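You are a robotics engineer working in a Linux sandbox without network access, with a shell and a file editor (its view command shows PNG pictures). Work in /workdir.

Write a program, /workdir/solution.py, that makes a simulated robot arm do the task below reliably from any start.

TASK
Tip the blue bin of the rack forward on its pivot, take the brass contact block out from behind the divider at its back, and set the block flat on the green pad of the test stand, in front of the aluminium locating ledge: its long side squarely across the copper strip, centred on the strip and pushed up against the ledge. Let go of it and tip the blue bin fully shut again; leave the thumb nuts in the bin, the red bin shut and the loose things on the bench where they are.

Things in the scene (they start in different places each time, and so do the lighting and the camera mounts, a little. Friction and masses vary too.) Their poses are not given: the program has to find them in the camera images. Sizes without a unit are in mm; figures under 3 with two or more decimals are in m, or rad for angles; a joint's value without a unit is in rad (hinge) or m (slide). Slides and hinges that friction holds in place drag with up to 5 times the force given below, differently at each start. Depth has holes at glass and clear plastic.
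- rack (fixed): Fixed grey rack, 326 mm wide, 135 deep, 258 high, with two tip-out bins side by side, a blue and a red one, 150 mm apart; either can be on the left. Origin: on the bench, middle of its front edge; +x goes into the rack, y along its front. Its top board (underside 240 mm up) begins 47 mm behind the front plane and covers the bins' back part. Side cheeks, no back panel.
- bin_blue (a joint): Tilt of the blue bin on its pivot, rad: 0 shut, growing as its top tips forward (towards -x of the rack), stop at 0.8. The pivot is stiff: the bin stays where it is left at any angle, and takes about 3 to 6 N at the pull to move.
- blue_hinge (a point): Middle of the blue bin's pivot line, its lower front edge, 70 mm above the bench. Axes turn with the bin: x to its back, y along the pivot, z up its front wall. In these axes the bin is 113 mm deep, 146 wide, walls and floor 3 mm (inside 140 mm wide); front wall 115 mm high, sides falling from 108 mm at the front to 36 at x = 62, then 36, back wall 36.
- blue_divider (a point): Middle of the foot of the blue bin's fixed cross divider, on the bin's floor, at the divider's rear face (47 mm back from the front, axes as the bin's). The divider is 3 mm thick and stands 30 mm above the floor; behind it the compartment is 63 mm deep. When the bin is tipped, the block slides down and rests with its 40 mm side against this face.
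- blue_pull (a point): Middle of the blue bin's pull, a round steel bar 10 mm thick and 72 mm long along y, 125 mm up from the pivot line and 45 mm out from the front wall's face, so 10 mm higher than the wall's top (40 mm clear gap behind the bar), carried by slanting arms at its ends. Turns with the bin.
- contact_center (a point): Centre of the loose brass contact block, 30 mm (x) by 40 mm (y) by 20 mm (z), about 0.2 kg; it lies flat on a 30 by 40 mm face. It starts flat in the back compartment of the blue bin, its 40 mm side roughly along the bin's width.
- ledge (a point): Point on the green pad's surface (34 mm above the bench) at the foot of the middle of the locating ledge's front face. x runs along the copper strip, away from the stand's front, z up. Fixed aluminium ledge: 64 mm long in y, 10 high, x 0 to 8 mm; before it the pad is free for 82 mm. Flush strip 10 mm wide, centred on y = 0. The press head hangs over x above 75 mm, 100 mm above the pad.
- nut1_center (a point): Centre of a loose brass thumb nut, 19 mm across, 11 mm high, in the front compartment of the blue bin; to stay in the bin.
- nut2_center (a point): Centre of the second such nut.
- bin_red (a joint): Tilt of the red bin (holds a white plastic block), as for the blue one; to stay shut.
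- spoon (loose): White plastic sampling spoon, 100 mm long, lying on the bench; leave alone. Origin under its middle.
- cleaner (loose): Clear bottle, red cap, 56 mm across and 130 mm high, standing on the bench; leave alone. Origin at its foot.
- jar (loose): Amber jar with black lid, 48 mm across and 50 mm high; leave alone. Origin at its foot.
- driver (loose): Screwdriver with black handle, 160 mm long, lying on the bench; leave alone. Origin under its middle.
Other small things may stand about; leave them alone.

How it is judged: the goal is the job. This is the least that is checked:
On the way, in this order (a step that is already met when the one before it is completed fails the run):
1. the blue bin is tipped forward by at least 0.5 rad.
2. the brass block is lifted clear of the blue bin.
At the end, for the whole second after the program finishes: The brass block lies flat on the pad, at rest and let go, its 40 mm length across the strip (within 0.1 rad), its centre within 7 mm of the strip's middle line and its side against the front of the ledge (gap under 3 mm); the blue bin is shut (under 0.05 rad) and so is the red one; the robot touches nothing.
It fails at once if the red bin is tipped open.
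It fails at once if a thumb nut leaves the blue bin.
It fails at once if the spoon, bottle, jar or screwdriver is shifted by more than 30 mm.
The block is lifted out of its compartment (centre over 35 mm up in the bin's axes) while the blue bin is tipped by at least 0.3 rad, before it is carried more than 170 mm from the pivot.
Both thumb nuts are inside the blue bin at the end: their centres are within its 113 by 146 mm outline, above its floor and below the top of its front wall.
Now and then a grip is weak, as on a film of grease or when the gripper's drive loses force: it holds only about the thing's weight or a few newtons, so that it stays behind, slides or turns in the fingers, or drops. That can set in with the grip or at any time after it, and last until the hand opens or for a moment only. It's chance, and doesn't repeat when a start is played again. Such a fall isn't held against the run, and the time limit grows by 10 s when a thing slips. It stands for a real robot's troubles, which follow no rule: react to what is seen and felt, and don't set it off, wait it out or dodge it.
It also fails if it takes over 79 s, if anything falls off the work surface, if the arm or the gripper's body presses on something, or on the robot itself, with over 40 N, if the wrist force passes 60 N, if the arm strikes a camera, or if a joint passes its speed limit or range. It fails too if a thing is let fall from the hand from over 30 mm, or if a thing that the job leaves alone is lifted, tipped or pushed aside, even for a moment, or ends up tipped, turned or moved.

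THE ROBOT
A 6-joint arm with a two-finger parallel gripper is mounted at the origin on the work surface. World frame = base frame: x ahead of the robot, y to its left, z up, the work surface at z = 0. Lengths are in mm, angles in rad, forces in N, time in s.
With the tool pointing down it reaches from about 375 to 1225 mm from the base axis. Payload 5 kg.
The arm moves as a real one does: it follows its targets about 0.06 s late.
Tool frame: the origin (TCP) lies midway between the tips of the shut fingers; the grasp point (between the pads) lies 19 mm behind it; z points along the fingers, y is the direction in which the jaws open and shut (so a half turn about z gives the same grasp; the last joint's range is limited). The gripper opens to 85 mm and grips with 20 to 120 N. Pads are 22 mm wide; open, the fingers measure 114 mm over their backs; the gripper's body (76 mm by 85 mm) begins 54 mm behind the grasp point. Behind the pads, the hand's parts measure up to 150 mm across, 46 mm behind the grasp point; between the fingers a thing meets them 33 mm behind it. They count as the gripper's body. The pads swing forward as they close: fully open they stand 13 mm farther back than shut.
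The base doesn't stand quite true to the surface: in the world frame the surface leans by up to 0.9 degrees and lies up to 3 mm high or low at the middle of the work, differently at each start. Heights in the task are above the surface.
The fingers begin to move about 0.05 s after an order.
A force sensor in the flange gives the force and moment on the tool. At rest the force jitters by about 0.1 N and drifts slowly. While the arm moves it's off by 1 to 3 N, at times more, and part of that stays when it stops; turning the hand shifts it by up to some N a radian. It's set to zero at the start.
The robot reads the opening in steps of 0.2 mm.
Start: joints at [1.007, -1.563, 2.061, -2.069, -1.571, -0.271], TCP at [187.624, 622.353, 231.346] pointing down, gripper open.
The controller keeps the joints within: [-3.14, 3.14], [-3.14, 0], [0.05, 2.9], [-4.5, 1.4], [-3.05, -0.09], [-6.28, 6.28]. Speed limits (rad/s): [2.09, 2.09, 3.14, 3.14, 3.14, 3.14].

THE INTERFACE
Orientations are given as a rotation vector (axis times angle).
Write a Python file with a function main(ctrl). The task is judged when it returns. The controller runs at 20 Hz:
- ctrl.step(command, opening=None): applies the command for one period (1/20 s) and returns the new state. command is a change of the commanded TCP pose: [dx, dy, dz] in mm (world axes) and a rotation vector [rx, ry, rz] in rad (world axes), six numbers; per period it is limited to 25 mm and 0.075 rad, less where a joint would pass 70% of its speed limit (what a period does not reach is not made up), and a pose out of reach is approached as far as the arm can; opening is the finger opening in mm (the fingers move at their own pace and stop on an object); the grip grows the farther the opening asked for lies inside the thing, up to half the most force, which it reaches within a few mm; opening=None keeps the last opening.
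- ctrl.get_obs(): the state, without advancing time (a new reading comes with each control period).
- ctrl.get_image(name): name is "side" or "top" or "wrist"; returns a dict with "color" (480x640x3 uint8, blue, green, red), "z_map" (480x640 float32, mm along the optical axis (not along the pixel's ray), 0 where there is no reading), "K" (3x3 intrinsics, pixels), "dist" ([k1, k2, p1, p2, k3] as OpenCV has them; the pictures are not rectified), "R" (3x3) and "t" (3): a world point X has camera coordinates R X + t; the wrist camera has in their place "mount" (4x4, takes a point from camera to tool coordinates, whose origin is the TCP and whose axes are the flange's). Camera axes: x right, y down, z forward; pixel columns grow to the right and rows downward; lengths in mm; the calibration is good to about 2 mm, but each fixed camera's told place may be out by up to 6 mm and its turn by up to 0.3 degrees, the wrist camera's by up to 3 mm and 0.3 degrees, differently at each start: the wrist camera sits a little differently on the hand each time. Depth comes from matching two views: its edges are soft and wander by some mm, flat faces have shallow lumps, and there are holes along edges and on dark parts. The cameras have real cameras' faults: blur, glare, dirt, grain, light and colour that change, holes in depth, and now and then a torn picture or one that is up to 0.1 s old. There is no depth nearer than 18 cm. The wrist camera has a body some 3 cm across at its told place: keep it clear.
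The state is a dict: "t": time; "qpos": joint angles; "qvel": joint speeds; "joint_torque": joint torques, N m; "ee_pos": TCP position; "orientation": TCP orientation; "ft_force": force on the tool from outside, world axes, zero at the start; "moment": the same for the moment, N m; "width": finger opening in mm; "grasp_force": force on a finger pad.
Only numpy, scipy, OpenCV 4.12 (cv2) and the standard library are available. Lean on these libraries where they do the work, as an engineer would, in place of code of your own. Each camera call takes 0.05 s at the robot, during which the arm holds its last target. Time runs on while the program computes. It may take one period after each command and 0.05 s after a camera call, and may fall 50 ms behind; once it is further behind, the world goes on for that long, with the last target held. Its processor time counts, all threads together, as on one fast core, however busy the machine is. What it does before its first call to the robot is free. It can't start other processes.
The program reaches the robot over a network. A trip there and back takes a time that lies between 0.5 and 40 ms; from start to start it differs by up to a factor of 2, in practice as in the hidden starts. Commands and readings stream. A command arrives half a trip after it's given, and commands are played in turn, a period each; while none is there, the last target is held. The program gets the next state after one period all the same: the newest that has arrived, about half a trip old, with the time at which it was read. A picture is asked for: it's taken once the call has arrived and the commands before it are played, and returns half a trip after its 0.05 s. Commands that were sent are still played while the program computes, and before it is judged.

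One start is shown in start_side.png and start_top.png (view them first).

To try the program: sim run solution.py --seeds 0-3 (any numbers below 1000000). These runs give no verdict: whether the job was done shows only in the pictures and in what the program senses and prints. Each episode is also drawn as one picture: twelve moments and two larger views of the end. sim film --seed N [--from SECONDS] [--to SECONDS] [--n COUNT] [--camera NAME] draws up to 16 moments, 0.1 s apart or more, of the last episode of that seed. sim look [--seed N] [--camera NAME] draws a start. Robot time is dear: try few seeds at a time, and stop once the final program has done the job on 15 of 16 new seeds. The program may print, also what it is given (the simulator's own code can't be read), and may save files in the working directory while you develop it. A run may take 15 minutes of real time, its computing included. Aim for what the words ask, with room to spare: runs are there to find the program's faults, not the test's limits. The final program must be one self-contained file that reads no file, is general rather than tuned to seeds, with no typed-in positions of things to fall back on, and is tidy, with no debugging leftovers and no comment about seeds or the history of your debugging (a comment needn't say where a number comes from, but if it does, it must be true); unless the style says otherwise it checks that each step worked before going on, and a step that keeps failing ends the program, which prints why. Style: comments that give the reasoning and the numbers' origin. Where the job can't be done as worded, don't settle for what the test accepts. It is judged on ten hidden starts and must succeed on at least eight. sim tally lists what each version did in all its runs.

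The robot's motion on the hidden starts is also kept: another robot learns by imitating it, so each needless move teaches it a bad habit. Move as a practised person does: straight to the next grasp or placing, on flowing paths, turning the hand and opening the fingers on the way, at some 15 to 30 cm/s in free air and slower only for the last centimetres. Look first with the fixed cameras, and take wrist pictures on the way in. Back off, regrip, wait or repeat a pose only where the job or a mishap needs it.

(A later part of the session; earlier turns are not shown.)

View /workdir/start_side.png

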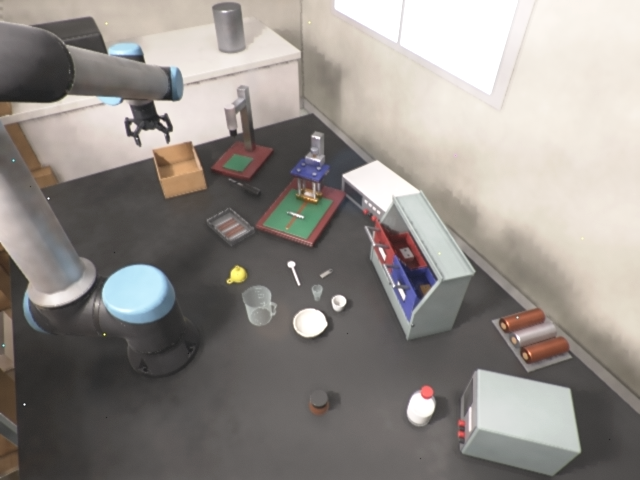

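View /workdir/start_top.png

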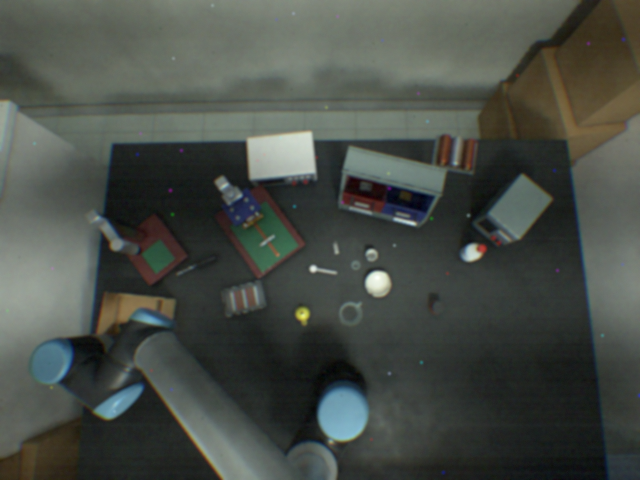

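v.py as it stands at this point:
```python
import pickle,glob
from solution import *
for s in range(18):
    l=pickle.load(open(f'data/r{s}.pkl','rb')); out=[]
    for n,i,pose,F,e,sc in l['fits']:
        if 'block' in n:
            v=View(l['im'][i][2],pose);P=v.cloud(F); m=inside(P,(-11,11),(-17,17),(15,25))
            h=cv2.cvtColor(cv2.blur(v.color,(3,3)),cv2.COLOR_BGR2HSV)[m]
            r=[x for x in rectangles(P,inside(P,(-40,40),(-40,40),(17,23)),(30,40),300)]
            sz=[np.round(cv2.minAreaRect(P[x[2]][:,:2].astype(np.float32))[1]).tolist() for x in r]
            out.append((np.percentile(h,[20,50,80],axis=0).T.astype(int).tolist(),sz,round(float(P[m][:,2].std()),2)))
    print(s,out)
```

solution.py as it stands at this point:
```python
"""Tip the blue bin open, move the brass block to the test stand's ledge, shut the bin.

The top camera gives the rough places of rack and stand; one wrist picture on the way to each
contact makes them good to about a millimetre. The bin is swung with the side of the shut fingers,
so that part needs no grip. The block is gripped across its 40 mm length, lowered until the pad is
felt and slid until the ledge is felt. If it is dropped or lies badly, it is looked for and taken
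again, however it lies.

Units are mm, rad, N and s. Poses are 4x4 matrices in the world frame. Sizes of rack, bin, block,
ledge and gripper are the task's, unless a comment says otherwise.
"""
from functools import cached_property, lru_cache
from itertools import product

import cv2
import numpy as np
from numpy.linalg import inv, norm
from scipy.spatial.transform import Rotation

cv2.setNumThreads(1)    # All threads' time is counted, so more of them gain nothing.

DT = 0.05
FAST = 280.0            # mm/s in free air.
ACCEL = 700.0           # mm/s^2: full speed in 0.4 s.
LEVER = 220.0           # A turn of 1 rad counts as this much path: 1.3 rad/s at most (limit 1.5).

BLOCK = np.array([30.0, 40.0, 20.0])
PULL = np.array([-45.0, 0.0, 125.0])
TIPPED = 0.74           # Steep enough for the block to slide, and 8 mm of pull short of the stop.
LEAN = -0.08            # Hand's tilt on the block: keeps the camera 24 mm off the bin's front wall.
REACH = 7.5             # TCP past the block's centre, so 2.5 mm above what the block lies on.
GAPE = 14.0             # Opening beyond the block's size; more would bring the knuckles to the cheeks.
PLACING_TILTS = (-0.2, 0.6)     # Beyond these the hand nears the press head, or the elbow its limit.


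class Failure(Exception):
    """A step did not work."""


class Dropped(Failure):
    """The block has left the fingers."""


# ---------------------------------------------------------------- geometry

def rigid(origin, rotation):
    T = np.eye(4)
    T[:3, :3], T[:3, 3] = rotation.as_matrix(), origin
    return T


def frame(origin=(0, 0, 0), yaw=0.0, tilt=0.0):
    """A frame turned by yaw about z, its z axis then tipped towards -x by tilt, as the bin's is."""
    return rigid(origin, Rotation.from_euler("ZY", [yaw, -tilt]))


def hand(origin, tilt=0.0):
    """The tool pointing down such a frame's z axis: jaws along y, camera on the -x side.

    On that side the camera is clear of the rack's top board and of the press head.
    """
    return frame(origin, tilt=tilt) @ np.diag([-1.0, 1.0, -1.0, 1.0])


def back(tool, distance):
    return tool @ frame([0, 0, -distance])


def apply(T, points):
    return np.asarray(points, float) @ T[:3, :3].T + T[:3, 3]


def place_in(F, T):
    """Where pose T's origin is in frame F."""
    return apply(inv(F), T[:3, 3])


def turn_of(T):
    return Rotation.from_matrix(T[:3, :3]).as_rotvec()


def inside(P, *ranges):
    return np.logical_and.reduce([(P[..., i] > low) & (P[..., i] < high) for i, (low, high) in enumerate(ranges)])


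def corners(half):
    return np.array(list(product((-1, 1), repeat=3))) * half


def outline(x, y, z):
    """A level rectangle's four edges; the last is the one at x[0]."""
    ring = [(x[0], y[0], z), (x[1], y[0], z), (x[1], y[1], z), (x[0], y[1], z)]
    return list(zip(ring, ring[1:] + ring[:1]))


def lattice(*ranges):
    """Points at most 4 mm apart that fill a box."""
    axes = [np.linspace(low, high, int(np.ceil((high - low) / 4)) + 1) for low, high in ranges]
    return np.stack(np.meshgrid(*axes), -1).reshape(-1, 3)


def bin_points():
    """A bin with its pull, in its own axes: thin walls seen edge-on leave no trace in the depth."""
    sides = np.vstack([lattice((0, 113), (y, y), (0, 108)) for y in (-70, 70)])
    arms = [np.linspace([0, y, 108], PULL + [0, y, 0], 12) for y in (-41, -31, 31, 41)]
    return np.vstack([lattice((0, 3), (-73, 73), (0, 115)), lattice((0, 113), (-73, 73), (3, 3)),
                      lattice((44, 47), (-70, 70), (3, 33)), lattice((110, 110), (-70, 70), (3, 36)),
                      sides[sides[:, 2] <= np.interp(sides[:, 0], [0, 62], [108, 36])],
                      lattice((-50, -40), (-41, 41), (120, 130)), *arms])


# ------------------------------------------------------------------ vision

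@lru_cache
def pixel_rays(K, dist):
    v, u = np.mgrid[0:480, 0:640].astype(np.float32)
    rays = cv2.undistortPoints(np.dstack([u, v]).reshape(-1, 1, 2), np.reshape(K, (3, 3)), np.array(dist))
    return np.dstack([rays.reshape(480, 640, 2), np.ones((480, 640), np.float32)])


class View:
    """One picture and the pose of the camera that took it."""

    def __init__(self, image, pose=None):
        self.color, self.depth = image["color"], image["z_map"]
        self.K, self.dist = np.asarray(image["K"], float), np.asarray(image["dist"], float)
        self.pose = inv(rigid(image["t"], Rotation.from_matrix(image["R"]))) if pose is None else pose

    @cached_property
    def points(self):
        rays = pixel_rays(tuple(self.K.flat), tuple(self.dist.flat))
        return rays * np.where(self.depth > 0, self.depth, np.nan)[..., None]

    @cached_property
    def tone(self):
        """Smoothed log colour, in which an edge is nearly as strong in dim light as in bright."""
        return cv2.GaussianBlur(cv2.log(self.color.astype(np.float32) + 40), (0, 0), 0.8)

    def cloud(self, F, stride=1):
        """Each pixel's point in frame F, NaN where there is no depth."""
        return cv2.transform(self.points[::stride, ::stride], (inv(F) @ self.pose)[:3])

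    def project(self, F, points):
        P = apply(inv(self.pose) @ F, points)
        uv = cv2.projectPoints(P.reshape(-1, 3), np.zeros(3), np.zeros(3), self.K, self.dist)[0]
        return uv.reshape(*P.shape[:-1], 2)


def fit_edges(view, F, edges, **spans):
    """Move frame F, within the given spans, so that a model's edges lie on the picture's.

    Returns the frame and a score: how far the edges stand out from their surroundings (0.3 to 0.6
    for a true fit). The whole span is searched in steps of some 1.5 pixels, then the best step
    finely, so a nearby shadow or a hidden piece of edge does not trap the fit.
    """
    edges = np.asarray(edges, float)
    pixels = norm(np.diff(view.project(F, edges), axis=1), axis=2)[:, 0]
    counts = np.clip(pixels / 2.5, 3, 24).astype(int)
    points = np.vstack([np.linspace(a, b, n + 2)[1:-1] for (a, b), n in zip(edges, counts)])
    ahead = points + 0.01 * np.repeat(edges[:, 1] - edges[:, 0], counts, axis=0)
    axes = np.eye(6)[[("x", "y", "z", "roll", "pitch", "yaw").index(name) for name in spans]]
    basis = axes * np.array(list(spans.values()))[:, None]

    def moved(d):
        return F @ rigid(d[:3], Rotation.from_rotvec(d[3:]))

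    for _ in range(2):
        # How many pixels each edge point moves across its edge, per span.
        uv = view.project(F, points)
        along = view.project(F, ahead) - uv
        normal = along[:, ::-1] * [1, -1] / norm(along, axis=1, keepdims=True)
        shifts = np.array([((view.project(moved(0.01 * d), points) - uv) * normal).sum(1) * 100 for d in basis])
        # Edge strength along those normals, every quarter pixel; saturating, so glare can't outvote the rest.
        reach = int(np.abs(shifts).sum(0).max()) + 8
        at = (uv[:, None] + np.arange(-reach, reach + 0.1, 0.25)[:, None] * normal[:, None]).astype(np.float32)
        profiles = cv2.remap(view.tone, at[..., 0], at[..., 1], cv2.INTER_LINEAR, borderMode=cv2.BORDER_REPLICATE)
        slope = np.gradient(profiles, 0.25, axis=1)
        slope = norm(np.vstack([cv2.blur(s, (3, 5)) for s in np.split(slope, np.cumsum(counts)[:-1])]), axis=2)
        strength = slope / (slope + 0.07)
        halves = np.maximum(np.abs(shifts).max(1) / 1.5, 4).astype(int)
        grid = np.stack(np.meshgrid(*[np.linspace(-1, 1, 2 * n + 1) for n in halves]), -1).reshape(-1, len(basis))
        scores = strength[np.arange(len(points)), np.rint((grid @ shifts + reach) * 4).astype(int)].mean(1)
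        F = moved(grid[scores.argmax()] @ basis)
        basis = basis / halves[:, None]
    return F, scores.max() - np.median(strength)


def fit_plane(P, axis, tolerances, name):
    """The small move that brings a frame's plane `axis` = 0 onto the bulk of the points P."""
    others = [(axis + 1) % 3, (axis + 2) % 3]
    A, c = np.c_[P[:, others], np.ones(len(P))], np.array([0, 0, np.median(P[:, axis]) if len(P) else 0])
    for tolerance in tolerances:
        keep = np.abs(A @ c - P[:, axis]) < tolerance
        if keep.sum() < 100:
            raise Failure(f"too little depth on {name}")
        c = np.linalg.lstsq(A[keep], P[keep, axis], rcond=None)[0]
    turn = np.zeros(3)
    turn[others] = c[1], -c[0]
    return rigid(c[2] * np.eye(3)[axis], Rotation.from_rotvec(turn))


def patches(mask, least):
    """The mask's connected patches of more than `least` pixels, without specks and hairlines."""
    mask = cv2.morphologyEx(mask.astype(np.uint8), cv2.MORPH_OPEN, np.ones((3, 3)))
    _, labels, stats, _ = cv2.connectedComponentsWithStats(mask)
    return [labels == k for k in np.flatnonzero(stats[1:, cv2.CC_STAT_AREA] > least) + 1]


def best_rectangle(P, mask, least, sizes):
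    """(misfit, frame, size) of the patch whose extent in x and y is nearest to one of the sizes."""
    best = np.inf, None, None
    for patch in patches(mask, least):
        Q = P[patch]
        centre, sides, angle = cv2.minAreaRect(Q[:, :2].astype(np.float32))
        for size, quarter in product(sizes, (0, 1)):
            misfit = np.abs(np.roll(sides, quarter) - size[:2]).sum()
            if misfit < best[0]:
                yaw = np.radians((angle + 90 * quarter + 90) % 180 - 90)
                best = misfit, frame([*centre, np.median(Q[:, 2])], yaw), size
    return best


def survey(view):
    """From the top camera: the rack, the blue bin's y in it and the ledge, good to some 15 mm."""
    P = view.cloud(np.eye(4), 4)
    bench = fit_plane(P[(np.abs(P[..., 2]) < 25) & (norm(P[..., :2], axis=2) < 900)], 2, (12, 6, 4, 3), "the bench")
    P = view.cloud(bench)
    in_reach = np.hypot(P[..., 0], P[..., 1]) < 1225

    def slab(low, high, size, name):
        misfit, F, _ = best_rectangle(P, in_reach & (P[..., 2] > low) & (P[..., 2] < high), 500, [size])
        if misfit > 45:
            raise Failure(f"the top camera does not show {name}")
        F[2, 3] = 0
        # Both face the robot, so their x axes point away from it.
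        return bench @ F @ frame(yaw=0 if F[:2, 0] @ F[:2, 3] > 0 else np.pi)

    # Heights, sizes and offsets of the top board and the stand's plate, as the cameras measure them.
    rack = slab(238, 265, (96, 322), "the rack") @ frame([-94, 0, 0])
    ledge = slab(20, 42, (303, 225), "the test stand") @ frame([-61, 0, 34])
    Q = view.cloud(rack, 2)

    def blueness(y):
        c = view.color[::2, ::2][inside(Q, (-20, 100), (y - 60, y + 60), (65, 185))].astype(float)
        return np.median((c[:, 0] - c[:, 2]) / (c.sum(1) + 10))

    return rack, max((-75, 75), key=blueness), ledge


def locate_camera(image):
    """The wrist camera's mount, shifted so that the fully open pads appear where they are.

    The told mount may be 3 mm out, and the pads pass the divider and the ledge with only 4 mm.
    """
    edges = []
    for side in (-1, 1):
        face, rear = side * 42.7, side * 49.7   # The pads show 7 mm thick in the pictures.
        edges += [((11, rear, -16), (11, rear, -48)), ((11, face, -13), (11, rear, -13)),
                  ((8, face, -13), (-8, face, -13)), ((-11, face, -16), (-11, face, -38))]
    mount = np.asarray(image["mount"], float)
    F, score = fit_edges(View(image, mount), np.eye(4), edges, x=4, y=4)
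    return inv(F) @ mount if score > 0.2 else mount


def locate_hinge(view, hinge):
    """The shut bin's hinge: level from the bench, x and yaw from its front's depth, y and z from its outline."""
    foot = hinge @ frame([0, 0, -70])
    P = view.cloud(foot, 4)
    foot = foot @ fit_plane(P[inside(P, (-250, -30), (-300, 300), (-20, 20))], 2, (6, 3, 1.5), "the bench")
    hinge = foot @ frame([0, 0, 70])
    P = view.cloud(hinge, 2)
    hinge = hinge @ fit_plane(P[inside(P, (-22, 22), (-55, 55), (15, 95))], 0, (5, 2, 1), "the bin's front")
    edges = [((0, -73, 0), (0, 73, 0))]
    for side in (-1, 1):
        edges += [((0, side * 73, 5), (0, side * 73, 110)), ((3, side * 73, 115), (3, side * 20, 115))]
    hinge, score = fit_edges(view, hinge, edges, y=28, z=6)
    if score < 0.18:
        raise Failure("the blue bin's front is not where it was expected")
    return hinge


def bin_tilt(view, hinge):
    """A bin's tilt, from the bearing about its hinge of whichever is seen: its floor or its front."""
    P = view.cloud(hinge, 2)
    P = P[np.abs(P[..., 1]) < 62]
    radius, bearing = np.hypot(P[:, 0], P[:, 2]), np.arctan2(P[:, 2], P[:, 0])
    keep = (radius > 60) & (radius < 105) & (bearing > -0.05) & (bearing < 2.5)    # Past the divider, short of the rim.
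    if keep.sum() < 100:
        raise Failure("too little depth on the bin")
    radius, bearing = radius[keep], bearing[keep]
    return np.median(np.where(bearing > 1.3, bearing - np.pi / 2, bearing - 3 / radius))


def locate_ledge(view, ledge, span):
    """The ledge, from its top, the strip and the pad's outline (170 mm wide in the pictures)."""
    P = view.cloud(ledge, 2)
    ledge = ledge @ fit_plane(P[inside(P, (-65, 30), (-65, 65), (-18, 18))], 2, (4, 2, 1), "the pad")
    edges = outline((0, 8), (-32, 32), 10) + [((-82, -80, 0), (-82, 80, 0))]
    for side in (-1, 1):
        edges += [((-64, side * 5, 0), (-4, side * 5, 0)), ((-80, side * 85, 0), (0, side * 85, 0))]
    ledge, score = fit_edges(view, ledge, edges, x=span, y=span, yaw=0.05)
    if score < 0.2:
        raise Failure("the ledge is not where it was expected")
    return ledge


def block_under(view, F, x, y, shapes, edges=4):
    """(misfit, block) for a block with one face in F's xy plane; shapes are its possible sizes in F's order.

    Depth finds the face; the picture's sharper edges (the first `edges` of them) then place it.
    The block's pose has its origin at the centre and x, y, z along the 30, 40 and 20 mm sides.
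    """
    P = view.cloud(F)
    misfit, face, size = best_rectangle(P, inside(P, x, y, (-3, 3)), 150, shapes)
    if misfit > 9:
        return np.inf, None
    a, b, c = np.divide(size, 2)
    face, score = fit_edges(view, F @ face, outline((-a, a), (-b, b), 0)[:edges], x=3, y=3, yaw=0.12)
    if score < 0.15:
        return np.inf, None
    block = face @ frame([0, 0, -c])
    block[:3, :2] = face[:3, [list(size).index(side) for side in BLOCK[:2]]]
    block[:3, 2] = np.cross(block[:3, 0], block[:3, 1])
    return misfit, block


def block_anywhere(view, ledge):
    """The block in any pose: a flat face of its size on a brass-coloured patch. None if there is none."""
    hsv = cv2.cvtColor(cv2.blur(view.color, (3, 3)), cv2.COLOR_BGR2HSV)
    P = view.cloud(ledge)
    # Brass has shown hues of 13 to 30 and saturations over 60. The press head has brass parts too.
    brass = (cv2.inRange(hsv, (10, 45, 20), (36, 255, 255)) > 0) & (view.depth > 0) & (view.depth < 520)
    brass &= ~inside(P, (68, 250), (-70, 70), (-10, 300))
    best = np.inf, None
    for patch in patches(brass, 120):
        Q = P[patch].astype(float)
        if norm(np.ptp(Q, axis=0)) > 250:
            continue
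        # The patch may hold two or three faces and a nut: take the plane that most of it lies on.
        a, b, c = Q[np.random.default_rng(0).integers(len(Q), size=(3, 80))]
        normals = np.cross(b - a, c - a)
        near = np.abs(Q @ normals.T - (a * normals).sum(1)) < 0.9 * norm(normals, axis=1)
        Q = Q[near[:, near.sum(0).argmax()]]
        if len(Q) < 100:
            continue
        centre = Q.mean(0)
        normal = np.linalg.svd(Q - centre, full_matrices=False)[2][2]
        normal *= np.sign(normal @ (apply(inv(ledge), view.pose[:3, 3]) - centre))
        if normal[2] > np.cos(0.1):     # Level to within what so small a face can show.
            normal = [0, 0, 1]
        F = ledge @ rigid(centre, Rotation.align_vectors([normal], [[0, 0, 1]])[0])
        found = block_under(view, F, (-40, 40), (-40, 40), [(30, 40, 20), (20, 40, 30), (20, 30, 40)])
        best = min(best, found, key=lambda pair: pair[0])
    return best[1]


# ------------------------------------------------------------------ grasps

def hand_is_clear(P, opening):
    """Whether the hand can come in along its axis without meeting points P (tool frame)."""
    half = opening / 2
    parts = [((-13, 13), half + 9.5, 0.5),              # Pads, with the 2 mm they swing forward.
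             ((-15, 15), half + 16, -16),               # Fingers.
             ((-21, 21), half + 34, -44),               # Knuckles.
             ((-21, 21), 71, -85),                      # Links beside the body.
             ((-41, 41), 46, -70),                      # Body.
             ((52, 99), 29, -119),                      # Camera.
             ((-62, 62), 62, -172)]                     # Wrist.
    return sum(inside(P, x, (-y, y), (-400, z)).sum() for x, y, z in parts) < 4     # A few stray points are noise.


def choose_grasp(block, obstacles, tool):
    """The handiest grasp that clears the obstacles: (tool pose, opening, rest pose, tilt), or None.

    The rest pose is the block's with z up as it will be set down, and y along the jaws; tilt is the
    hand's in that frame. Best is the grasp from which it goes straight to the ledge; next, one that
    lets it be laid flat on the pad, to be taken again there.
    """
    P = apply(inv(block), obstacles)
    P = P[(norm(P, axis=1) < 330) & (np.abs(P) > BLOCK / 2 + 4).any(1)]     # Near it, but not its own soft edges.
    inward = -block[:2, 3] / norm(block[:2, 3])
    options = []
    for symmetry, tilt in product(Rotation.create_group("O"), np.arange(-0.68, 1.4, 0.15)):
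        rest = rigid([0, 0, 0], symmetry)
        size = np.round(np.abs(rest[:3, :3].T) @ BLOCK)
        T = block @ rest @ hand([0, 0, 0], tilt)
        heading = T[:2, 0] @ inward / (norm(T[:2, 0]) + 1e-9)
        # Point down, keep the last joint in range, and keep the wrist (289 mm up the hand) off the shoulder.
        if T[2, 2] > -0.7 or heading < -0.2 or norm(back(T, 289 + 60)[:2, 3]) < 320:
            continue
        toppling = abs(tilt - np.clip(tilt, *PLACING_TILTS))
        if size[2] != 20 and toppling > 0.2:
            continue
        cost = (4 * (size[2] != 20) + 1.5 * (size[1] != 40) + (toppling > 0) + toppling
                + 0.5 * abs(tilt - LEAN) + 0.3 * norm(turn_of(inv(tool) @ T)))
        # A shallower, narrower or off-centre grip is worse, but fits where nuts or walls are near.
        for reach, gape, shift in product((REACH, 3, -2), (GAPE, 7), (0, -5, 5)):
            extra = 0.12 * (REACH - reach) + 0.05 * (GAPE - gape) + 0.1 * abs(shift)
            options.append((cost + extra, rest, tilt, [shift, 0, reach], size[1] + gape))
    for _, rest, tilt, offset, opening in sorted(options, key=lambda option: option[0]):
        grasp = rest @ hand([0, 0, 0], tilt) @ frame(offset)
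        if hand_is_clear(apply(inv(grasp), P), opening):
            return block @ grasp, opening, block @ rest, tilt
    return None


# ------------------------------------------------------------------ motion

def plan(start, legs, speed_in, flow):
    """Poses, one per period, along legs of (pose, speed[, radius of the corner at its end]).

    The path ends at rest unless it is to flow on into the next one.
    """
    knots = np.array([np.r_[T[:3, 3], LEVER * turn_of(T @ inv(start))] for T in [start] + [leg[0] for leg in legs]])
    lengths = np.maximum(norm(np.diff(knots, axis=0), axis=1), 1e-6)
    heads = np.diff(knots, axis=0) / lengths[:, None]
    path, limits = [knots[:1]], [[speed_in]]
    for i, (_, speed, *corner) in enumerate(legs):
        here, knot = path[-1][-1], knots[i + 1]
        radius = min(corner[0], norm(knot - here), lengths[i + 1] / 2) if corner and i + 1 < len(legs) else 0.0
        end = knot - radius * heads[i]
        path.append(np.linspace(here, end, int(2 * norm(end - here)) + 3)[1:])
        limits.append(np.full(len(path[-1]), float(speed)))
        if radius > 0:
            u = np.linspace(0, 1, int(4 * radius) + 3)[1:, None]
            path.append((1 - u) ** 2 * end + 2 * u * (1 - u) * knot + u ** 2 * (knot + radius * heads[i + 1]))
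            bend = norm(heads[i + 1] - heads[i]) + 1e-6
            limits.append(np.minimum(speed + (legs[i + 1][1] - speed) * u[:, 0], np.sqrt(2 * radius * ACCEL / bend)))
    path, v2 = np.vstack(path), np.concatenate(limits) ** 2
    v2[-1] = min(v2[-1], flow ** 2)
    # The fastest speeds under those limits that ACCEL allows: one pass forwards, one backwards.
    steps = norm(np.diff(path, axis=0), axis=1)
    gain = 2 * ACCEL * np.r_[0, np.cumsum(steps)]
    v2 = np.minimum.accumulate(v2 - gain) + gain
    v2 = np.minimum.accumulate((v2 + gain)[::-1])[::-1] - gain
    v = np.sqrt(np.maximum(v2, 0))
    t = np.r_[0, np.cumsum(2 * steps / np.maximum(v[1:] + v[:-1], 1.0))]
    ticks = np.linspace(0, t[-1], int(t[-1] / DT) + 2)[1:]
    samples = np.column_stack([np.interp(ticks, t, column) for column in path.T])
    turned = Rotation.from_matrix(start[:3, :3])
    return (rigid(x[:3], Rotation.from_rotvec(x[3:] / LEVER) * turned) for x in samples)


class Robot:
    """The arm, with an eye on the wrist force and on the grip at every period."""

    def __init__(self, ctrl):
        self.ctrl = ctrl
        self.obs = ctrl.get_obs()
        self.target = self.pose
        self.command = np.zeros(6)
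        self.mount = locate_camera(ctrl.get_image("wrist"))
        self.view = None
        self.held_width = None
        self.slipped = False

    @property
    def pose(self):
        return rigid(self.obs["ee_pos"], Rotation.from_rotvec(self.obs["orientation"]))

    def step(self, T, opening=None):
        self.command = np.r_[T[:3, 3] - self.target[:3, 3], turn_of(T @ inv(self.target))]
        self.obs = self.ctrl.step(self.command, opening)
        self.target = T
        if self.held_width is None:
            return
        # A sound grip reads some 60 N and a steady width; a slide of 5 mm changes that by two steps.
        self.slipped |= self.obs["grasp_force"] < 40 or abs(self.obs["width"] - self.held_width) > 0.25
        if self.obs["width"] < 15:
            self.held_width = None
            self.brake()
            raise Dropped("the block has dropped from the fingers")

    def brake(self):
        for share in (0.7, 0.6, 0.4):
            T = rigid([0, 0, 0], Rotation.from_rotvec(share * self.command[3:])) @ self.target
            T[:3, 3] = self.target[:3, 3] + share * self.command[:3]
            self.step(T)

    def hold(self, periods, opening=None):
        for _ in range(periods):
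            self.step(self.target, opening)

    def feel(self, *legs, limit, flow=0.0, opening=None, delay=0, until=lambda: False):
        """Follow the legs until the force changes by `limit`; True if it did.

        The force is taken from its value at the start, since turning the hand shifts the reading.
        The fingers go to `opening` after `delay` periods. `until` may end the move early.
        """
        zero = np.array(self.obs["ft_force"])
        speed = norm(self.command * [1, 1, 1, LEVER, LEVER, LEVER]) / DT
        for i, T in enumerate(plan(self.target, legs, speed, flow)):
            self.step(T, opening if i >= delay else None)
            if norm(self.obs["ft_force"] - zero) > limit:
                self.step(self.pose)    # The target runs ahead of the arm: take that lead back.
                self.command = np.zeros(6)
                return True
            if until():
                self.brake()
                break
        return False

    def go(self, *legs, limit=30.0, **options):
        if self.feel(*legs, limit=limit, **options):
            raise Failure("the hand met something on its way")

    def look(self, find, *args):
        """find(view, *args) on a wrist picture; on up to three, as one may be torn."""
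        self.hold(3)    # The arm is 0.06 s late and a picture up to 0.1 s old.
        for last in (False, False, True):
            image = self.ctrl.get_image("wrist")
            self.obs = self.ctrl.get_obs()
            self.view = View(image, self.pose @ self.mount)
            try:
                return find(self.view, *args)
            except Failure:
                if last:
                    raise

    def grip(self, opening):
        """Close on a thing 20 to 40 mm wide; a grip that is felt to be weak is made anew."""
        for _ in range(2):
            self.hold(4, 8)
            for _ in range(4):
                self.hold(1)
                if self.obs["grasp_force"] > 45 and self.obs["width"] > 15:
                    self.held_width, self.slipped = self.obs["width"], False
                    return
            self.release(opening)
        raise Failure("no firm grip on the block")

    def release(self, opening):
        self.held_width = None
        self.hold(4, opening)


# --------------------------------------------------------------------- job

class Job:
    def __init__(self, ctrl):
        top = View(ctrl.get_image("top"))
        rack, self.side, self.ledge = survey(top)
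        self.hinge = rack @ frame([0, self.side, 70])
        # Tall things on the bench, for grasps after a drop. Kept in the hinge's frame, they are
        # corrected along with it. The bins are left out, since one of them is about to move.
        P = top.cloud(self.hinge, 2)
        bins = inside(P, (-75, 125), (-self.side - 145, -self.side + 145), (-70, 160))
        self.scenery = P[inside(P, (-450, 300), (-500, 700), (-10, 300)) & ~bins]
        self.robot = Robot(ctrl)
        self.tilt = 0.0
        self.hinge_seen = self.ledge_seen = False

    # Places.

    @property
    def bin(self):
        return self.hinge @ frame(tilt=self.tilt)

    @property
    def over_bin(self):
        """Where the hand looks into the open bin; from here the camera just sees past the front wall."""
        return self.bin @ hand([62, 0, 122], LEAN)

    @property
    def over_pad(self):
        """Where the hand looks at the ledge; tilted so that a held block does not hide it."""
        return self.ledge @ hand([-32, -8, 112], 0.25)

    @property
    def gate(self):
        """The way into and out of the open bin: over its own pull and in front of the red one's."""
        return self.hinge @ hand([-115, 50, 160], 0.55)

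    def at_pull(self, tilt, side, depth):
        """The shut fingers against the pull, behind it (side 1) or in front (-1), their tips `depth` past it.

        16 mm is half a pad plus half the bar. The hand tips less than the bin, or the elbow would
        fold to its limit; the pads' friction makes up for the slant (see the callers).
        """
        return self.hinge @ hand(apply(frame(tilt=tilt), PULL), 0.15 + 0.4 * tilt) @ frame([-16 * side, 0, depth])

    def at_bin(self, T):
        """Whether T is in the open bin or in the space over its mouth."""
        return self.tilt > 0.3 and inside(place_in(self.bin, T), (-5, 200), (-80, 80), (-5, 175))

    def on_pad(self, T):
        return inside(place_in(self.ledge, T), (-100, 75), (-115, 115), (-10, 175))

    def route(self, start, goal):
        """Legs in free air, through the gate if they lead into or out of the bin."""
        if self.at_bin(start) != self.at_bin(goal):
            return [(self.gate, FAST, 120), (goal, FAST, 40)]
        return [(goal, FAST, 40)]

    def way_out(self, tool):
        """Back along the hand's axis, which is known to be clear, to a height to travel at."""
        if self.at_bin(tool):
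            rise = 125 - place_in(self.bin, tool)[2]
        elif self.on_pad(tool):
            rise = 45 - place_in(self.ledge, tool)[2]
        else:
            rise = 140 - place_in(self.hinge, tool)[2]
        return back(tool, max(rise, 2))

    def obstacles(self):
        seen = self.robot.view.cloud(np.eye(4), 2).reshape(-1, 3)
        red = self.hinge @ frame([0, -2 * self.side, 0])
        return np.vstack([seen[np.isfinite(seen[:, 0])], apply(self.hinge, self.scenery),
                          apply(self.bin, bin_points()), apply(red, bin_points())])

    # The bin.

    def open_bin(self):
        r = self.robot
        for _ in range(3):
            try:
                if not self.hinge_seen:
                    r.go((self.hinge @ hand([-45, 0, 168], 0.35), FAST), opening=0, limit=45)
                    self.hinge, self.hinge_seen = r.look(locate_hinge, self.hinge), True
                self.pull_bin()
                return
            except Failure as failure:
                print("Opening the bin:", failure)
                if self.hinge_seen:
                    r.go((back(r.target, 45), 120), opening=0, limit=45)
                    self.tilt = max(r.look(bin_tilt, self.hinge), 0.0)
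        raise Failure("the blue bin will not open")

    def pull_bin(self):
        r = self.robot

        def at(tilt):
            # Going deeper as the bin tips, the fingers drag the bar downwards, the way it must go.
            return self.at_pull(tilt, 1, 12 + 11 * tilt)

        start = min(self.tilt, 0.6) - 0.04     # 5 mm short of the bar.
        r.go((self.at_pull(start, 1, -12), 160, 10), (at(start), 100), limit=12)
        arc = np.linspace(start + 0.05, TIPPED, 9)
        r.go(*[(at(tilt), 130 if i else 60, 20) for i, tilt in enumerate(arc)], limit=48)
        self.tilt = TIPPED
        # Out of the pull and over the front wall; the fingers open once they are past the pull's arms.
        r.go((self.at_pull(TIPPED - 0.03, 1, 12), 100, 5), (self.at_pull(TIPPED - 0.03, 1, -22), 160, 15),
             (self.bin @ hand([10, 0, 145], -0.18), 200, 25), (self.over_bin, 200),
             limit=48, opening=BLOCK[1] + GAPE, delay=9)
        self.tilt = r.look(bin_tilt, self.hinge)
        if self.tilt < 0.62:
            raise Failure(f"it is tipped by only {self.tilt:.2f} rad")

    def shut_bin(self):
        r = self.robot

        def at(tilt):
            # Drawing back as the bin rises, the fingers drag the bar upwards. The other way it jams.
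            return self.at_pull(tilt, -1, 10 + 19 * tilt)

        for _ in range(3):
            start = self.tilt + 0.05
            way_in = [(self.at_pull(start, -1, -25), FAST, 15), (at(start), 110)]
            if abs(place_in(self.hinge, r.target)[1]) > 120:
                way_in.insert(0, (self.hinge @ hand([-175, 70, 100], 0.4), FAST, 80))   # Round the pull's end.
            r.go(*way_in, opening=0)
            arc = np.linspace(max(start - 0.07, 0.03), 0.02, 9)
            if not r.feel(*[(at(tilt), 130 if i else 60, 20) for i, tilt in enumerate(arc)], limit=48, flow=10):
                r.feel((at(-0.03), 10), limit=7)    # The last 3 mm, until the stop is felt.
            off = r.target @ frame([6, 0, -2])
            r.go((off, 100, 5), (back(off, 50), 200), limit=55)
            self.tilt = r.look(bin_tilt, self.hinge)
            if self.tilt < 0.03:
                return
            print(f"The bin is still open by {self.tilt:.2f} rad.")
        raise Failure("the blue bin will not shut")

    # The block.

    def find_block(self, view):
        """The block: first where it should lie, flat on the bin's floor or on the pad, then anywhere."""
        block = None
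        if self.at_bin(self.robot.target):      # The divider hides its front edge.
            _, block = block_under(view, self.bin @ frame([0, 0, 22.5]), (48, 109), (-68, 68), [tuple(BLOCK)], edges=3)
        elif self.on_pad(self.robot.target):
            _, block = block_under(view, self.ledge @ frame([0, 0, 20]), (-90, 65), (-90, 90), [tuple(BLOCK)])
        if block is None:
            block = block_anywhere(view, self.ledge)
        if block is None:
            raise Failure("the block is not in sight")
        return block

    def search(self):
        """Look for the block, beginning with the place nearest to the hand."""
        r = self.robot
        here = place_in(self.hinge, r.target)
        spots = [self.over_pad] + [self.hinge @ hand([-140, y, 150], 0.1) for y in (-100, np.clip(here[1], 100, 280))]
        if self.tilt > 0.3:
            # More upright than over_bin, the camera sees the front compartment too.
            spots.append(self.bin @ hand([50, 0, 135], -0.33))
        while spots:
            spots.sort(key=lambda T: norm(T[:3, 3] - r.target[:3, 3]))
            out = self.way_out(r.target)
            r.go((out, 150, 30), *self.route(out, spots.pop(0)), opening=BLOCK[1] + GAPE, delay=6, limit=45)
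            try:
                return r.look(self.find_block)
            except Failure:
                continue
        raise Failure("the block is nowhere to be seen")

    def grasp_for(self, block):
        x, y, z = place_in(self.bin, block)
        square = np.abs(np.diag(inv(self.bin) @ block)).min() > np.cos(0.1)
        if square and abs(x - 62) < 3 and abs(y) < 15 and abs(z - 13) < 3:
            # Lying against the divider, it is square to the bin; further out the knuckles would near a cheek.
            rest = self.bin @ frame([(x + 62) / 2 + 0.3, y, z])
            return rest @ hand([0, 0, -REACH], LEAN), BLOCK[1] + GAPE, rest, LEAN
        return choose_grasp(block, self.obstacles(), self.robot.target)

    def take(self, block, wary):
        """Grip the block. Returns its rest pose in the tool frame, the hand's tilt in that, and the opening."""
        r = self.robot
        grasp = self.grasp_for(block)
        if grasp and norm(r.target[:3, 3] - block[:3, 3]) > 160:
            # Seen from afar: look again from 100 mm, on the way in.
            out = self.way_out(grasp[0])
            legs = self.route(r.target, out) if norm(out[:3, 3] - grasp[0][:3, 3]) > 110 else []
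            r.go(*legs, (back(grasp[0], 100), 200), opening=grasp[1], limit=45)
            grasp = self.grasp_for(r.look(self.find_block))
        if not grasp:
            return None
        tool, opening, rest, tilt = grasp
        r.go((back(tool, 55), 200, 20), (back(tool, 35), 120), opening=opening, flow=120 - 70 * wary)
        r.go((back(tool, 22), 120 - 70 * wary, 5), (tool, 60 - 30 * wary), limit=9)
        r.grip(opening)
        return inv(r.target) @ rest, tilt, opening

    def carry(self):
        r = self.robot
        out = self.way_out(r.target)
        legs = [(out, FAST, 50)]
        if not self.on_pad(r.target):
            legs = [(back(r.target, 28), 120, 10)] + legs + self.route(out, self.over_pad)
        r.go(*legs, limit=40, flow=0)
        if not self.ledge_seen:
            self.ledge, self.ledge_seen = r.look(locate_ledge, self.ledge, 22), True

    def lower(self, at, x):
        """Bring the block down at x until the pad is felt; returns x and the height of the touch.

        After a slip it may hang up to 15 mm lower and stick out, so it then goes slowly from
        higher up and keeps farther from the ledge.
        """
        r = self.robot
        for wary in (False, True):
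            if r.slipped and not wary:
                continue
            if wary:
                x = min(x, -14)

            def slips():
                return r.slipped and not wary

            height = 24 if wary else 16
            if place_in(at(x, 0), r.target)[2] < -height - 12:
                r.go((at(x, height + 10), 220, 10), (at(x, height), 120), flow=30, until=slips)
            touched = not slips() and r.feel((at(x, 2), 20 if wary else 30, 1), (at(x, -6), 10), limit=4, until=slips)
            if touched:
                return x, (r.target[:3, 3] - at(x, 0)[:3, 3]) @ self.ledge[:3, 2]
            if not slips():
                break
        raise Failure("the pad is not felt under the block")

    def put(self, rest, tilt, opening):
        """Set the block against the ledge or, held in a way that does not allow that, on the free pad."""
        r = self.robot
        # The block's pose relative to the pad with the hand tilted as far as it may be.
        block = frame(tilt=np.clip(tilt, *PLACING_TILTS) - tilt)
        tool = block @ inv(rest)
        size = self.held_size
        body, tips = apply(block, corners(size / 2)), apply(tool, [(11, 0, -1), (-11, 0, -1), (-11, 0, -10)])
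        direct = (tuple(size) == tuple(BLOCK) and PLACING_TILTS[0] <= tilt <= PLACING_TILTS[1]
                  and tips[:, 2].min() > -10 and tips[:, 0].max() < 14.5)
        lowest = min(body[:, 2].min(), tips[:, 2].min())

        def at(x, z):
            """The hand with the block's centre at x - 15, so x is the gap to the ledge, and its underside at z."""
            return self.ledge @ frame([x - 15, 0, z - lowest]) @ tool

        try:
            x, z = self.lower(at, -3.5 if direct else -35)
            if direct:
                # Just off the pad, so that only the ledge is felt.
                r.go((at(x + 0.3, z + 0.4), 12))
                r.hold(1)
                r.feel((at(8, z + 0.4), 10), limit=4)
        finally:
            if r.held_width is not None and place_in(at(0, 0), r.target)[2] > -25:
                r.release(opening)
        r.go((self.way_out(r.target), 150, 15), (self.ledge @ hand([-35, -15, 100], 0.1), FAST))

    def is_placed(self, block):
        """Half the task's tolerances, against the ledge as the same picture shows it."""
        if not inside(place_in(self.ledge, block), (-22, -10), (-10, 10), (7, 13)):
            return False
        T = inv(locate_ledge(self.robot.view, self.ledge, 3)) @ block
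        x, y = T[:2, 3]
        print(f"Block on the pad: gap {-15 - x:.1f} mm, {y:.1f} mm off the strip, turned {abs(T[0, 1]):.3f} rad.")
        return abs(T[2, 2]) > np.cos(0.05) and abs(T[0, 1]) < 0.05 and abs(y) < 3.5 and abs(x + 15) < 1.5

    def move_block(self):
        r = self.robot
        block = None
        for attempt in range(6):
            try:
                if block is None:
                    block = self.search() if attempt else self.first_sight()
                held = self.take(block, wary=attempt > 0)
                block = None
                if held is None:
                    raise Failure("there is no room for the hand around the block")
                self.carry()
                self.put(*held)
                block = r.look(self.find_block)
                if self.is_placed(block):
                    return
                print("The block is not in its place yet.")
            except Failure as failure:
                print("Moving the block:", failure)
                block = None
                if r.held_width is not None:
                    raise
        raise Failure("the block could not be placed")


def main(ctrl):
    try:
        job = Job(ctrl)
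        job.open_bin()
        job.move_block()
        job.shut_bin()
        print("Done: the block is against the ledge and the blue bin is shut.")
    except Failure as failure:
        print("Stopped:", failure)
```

```bash
cd /workdir; python3 - <<'E'
s=open('solution.py').read()
def rep(a,b):
    global s
    assert s.count(a)==1,(s.count(a),a)
    s=s.replace(a,b)
rep("from itertools import product\n","from itertools import product\nfrom typing import NamedTuple\n")
rep('''def hand_is_clear(''','''class Grasp(NamedTuple):
    tool: np.ndarray        # The hand's pose.
    opening: float          # On the way in, and to let go.
    rest: np.ndarray        # The block's pose, with y along the jaws and z up as it will be set down.
    size: np.ndarray        # Its sides in that order.
    tilt: float             # The hand's tilt in that frame.


def hand_is_clear(''')
rep('''    """The handiest grasp that clears the obstacles: (tool pose, opening, rest pose, tilt), or None.

    The rest pose is the block's with z up as it will be set down, and y along the jaws; tilt is the
    hand's in that frame. Best is the grasp from which it goes straight to the ledge; next, one that
    lets it be laid flat on the pad, to be taken again there.
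    """''','''    """The handiest grasp that clears the obstacles, or None.

    Best is one from which the block goes straight to the ledge; next, one that lets it be laid
    flat on the pad, to be taken again there.
    """''')
rep("options.append((cost + extra, rest, tilt, [shift, 0, reach], size[1] + gape))","options.append((cost + extra, rest, size, tilt, [shift, 0, reach], size[1] + gape))")
rep("for _, rest, tilt, offset, opening in","for _, rest, size, tilt, offset, opening in")
rep("return block @ grasp, opening, block @ rest, tilt","return Grasp(block @ grasp, opening, block @ rest, size, tilt)")
rep('''        zero = np.array(self.obs["ft_force"])
''','''        self.view = None
        zero = np.array(self.obs["ft_force"])
''')
a=s.index("    def look(self"); b=s.index("    def grip(self")
s=s[:a]+'''    def look(self, find, *args):
        """find(view, *args) on a wrist picture from where the hand stands; on up to three, as one may be torn."""
        if self.view is None:
            self.hold(3)    # The arm is 0.06 s late and a picture up to 0.1 s old.
        for attempt in range(3):
            if attempt or self.view is None:
                image = self.ctrl.get_image("wrist")
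                self.obs = self.ctrl.get_obs()
                self.view = View(image, self.pose @ self.mount)
            try:
                return find(self.view, *args)
            except Failure:
                if attempt == 2:
                    raise

'''+s[b:]
rep("(-5, 200), (-80, 80), (-5, 175))","(-5, 200), (-80, 80), (-5, 230))")
rep('''            start = self.tilt + 0.05
''','''            start = self.tilt + 0.08    # Clear of the bar even if a falling block has knocked it to the stop.
''')
rep('''            if abs(place_in(self.hinge, r.target)[1]) > 120:
                way_in.insert(0, (self.hinge @ hand([-175, 70, 100], 0.4), FAST, 80))   # Round the pull's end.
''','''            y = place_in(self.hinge, r.target)[1]
            if abs(y) > 120:    # Round the pull's end.
                way_in.insert(0, (self.hinge @ hand([-175, np.copysign(70, y), 100], 0.4), FAST, 80))
''')
rep("max(start - 0.07, 0.03)","max(self.tilt - 0.02, 0.03)")
a=s.index("    # The block.\n"); b=s.index("def main(")
s=s[:a]+'''    # The block.

    def find_block(self, view):
        """The block: first where it should lie, flat on the bin's floor or on the pad, then anywhere."""
        block = None
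        if self.at_bin(self.robot.target):
            self.tilt = bin_tilt(view, self.hinge)
            # Three edges only: the divider hides the front one.
            _, block = block_under(view, self.bin @ frame([0, 0, 23]), (48, 109), (-68, 68), [tuple(BLOCK)], edges=3)
        elif self.on_pad(self.robot.target):
            _, block = block_under(view, self.ledge @ frame([0, 0, 20]), (-90, 65), (-90, 90), [tuple(BLOCK)])
        if block is None:
            block = block_anywhere(view, self.ledge)
        if block is None:
            raise Failure("the block is not in sight")
        return block

    def search(self):
        """The block, from where the hand has just looked, or else from the nearest spot that shows it."""
        r = self.robot
        y = place_in(self.hinge, r.target)[1]
        spots = [self.over_pad] + [self.hinge @ hand([-140, y, 150], 0.1) for y in (-100, np.clip(y, 100, 280))]
        if self.tilt > 0.3:
            # More upright than over_bin, the camera sees the front compartment too.
            spots.append(self.bin @ hand([50, 0, 135], -0.33))
        while True:
            if r.view is None:
                spots.sort(key=lambda T: norm(T[:3, 3] - r.target[:3, 3]))
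                out = self.way_out(r.target)
                r.go((out, 150, 30), *self.route(out, spots.pop(0)), opening=BLOCK[1] + GAPE, delay=6, limit=45)
            try:
                return r.look(self.find_block)
            except Failure:
                r.view = None
                if not spots:
                    raise Failure("the block is nowhere to be seen") from None

    def grasp_for(self, block):
        x, y, z = place_in(self.bin, block)
        square = np.abs(np.diag(inv(self.bin) @ block)).min() > np.cos(0.1)
        if square and abs(x - 62) < 3 and abs(y) < 15 and abs(z - 13) < 3:
            # Against the divider (x = 47 + 15) it is square to the bin, and the knuckles clear the cheeks.
            rest = self.bin @ frame([(x + 62) / 2, y, z])
            return Grasp(rest @ hand([0, 0, -REACH], LEAN), BLOCK[1] + GAPE, rest, BLOCK, LEAN)
        return choose_grasp(block, self.obstacles(), self.robot.target)

    def take(self, block, wary):
        """Grip the block and return the grasp. After a mishap the last 35 mm are taken at half speed."""
        r = self.robot
        grasp = self.grasp_for(block)
        if grasp is None and self.tilt > 0.3 and not self.at_bin(block):
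            print("The open bin is in the way: shutting it first.")
            self.shut_bin()
            block = self.search()
            grasp = self.grasp_for(block)
        if grasp and norm(r.target[:3, 3] - block[:3, 3]) > 160:
            # Seen only from afar: look again from 100 mm, on the way in.
            out = self.way_out(grasp.tool)
            legs = self.route(r.target, out) if norm(out[:3, 3] - grasp.tool[:3, 3]) > 100 else []
            r.go(*legs, (back(grasp.tool, 100), 200), opening=grasp.opening, limit=45)
            grasp = self.grasp_for(r.look(self.find_block))
        if grasp is None:
            r.view = None
            raise Failure("there is no room for the hand around the block")
        speed = 60 if wary else 120
        r.go((back(grasp.tool, 55), 200, 20), (back(grasp.tool, 35), 150), opening=grasp.opening, flow=speed)
        r.go((back(grasp.tool, 22), speed, 5), (grasp.tool, speed / 2), limit=9)
        r.grip(grasp.opening)
        return grasp

    def carry(self):
        """Lift the block, bring it over the pad and look at the ledge; not needed if it was taken there."""
        r = self.robot
        if self.on_pad(r.target) and self.ledge_seen:
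            return
        out = self.way_out(r.target)
        lift = min(28, norm(out[:3, 3] - r.target[:3, 3]) / 2)     # Gently until it is past the divider.
        r.go((back(r.target, lift), 120, 10), (out, FAST, 50), *self.route(out, self.over_pad), limit=40)
        self.ledge, self.ledge_seen = r.look(locate_ledge, self.ledge, 22), True

    def lower(self, at, gap):
        """Bring the block down `gap` short of the ledge until the pad is felt; returns the gap and the height.

        After a slip it may hang up to 15 mm lower and stick out, so it then goes slowly from
        higher up and keeps farther from the ledge. A slip on the way down begins that at once.
        """
        r = self.robot
        wary = r.slipped

        def slips():
            return r.slipped and not wary

        gap, height, speed = (max(gap, 14), 24, 20) if wary else (gap, 14, 30)
        legs = [(at(gap, height + 10), 220, 10), (at(gap, height), 120)]
        if place_in(self.ledge, r.target)[2] < 35:      # Just taken from the pad, or slipped close over it.
            legs.insert(0, (self.way_out(r.target), 120, 15))
        r.go(*legs, flow=speed, until=slips)
        if not slips():
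            r.feel((at(gap, 2), speed), limit=7, flow=10, until=slips)
        if slips():
            return self.lower(at, gap)
        # At 10 mm/s the arm's lag adds some 10 N to the limit. This also confirms an early touch.
        if not r.feel((at(gap, -6), 10), limit=4):
            raise Failure("the pad is not felt under the block")
        return gap, (r.target[:3, 3] - at(gap, 0)[:3, 3]) @ self.ledge[:3, 2]

    def put(self, grasp):
        """Set the block against the ledge or, if the grasp does not allow that, on the free part of the pad."""
        r = self.robot
        # Block and hand in the pad's axes. Where the hand can't tilt far enough, the block is set on
        # an edge, past its tipping point, and falls flat by a few mm.
        block = frame(tilt=np.clip(grasp.tilt, *PLACING_TILTS) - grasp.tilt)
        tool = block @ inv(grasp.rest) @ grasp.tool
        body, tips = apply(block, corners(grasp.size / 2)), apply(tool, [(11, 0, -1), (-11, 0, -1)])
        lowest = min(body[:, 2].min(), tips[:, 2].min())
        direct = (grasp.size == BLOCK).all() and lowest > -10.1 and tips[:, 0].max() < 14.5

        def at(gap, height):
            return self.ledge @ frame([-15 - gap, 0, height - lowest]) @ tool

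        gap, height = self.lower(at, 3.5 if direct else 35)
        if direct:
            # Slide it just clear of the pad, so that only the ledge is felt. The look afterwards is the check.
            r.go((at(gap - 0.3, height + 0.4), 12))
            r.hold(1)
            r.feel((at(-8, height + 0.4), 10), limit=4)
        r.release(grasp.opening)
        r.go((self.way_out(r.target), 150, 15), (self.ledge @ hand([-35, -15, 100], 0.1), FAST))
        r.look(lambda view: None)

    def is_placed(self, block):
        """Within half the task's tolerances of the ledge as the same picture shows it."""
        if not inside(place_in(self.ledge, block), (-22, -10), (-10, 10), (7, 13)):
            return False
        T = inv(self.robot.look(locate_ledge, self.ledge, 3 if self.ledge_seen else 22)) @ block
        gap, off, turned = -15 - T[0, 3], T[1, 3], np.arcsin(abs(T[0, 1]))
        print(f"Block on the pad: gap {gap:.1f} mm, {off:.1f} mm off the strip, turned {turned:.3f} rad.")
        return abs(T[2, 2]) > np.cos(0.05) and turned < 0.05 and abs(off) < 3.5 and abs(gap) < 1.5

    def move_block(self):
        r = self.robot
        for attempt in range(7):
            try:
                if r.held_width is None:
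                    block = self.search()
                    if self.is_placed(block):
                        return
                    grasp = self.take(block, wary=attempt > 0)
                self.carry()
                self.put(grasp)
            except Failure as failure:
                print("Moving the block:", failure)
                r.slipped = True
        raise Failure("the block could not be placed")


'''+s[b:]
rep('''        job.shut_bin()
''','''        if job.tilt > 0.03:
            job.shut_bin()
''')
rep('''class Dropped(Failure):
    """The block has left the fingers."""


''','')
rep("raise Dropped(","raise Failure(")
open('solution.py','w').write(s)
E
cat > v.py <<'E'
import pickle,time
from solution import *
np.set_printoptions(suppress=True,precision=2,linewidth=200)
for s in range(18):
    l=pickle.load(open(f'data/r{s}.pkl','rb')); out=[]
    for n,w,im,o in l['im'][2:]:
        v=View(im,rigid(o['ee_pos'],Rotation.from_rotvec(o['orientation']))@l['mount'])
        t=time.process_time(); b=block_anywhere(v,l['ledge']); t=time.process_time()-t
        if w.startswith('take'):
            th=bin_tilt(v,l['hinge']);B=l['hinge']@frame(tilt=th); m,k=block_under(v,B@frame([0,0,23]),(48,109),(-68,68),[tuple(BLOCK)],3)
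            out.append(f"T {th:.3f} {m:.1f} {place_in(B,k)} {turn_of(inv(B)@k)[2]:.3f} any {None if b is None else (place_in(k,b),np.abs(np.diag(inv(k)@b))[:3])}")
        elif w.startswith('shut'): out.append(f"S {bin_tilt(v,l['hinge']):.3f} {None if b is None else place_in(l['ledge'],b)}")
        else: out.append(f"{w[:5]} {None if b is None else place_in(l['ledge'],b)}")
    print(s,' | '.join(out),round(t,2))
E
python3 v.py | sed 's/array//g'
```

```text
0 open_ None | T 0.735 3.3 [61.72 -4.15 12.94] 0.000 any (([-130.46,  -59.13,  -72.3 ]), ([0.67, 0.01, 0.29])) | place [272.53 -77.52 -44.91] | place [-14.55  -0.38   9.88] | S 0.003 [-16.18   0.3    7.66] 0.46
1 open_ [-324.1  -188.3   -50.35] | T 0.722 2.2 [60.87 -4.57 12.66] -0.001 any (([-0.45,  0.03, -0.01]), ([1., 1., 1.])) | place None | place [-15.23  -0.21   9.89] | S -0.001 [-299.03 -230.62  -16.53] 0.55
2 open_ [-524.81 -427.67    5.12] | T 0.734 3.7 [61.4  -1.47 12.53] 0.001 any (([ 20.39, 398.08, -77.06]), ([0.76, 0.91, 0.68])) | place None | place [-14.     0.26   9.91] | S 0.005 [-510.62 -235.59   -0.09] 0.29
3 open_ [-395.06 -200.47  -26.88] | T 0.739 2.2 [61.37  6.09 12.7 ] 0.000 any (([-0.44, -0.01,  0.02]), ([1., 1., 1.])) | place None | place [-14.03  -0.44   9.74] | S 0.006 [-363.99 -114.86  -28.42] 0.05
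4 open_ [-590.62 -413.03    4.79] | T 0.730 4.4 [61.85 11.27 12.73] -0.016 any (([-0.51,  0.2 ,  0.  ]), ([1., 1., 1.])) | place None | place [-14.45  -0.11   9.69] | S 0.003 [-328.48 -197.13  -52.09] 0.29
5 open_ None | T 0.737 4.6 [61.34 10.78 12.62] -0.001 any (([-0.23,  0.06,  0.03]), ([1., 1., 1.])) | place None | place [-14.36   0.02   9.71] | S 0.006 [-14.8    0.02   9.48] 0.06
6 open_ None | T 0.738 4.0 [60.43  8.34 12.79] -0.006 any (([ 0.06, -0.23,  0.04]), ([1., 1., 1.])) | place None | place [-16.03   0.08   9.96] | S 0.003 None 0.05
7 open_ None | T 0.734 4.7 [61.11  0.23 12.74] 0.002 any (([-0.5 , -0.14, -0.01]), ([1., 1., 1.])) | place None 0.1
8 open_ None | T 0.735 3.6 [61.58  7.5  12.62] 0.003 any (([-0.48, -0.06,  0.01]), ([1., 1., 1.])) | T 0.734 4.9 [61.25  7.54 12.56] -0.004 any (([-0.16,  0.05, -0.  ]), ([1., 1., 1.])) | T 0.734 4.6 [60.97  7.48 12.65] -0.010 any (([-0.18, -0.01,  0.05]), ([1., 1., 1.])) 0.1
9 open_ None | T 0.734 3.6 [61.43 11.95 12.79] -0.004 any (([-0.15, -0.1 ,  0.01]), ([1., 1., 1.])) 0.04
10 open_ [-607.31 -349.38    6.17] | T 0.736 5.1 [62.09  8.59 12.74] 0.022 any (([-0.56, -0.3 ,  0.04]), ([1., 1., 1.])) | place None | place [-14.79  -0.44   9.92] | S 0.006 [-608.88 -348.9     6.61] 1.05
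11 open_ [ -68.33 -337.97  127.51] | T 0.728 4.1 [60.92 -8.81 12.6 ] -0.012 any (([-168.2 ,  -39.94,  -31.74]), ([0.67, 0.99, 0.66])) | place None | place [-15.31   0.58   9.76] | S 0.004 [-13.8   -6.46  -0.02] 0.2
12 open_ [-585.5  -488.54    6.09] | T 0.731 3.7 [60.64 -1.18 12.67] 0.016 any (([-0.11,  0.17, -0.01]), ([1., 1., 1.])) | place None | place [-13.85  -0.45  10.02] | S 0.001 [-596.91 -482.64    5.16] 0.28
13 open_ [-285.56 -214.85  -51.29] | T 0.735 3.6 [61.48  7.95 12.68] 0.006 any (([-0.86,  0.11,  0.11]), ([1., 1., 1.])) | place None 0.77
14 open_ None | T 0.735 3.6 [62.43 -1.81 12.67] 0.004 any (([-0.07,  0.19, -0.02]), ([1., 1., 1.])) | T 0.735 3.0 [62.32 -1.81 12.69] 0.005 any (([-0.74,  0.14, -0.  ]), ([1., 1., 1.])) | T 0.734 3.2 [61.89 -1.83 12.68] 0.004 any (([-0.34,  0.08, -0.  ]), ([1., 1., 1.])) 0.04
15 open_ None | T 0.725 4.3 [ 60.5  -10.68  12.7 ] 0.004 any (([1.18, 0.14, 0.  ]), ([1., 1., 1.])) | place None | place [-14.14  -0.44  10.  ] | S 0.003 [-15.05  -0.34   8.36] 0.04
16 open_ None | T 0.737 3.7 [60.96 11.99 12.57] 0.003 any (([-0.37, -0.05,  0.  ]), ([1., 1., 1.])) | place None | place [-14.34   0.29  10.  ] | S 0.006 None 0.01
17 open_ None | T 0.736 4.1 [60.21  7.31 12.62] -0.000 any (([-0.28, -0.01,  0.02]), ([1., 1., 1.])) | T 0.734 3.4 [60.16  7.3  12.7 ] 0.009 any (([-0.04, -0.06,  0.01]), ([1., 1., 1.])) | T 0.735 4.4 [59.99  7.28 12.68] 0.003 any (([ 0.13, -0.11,  0.03]), ([1., 1., 1.])) 0.46
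```

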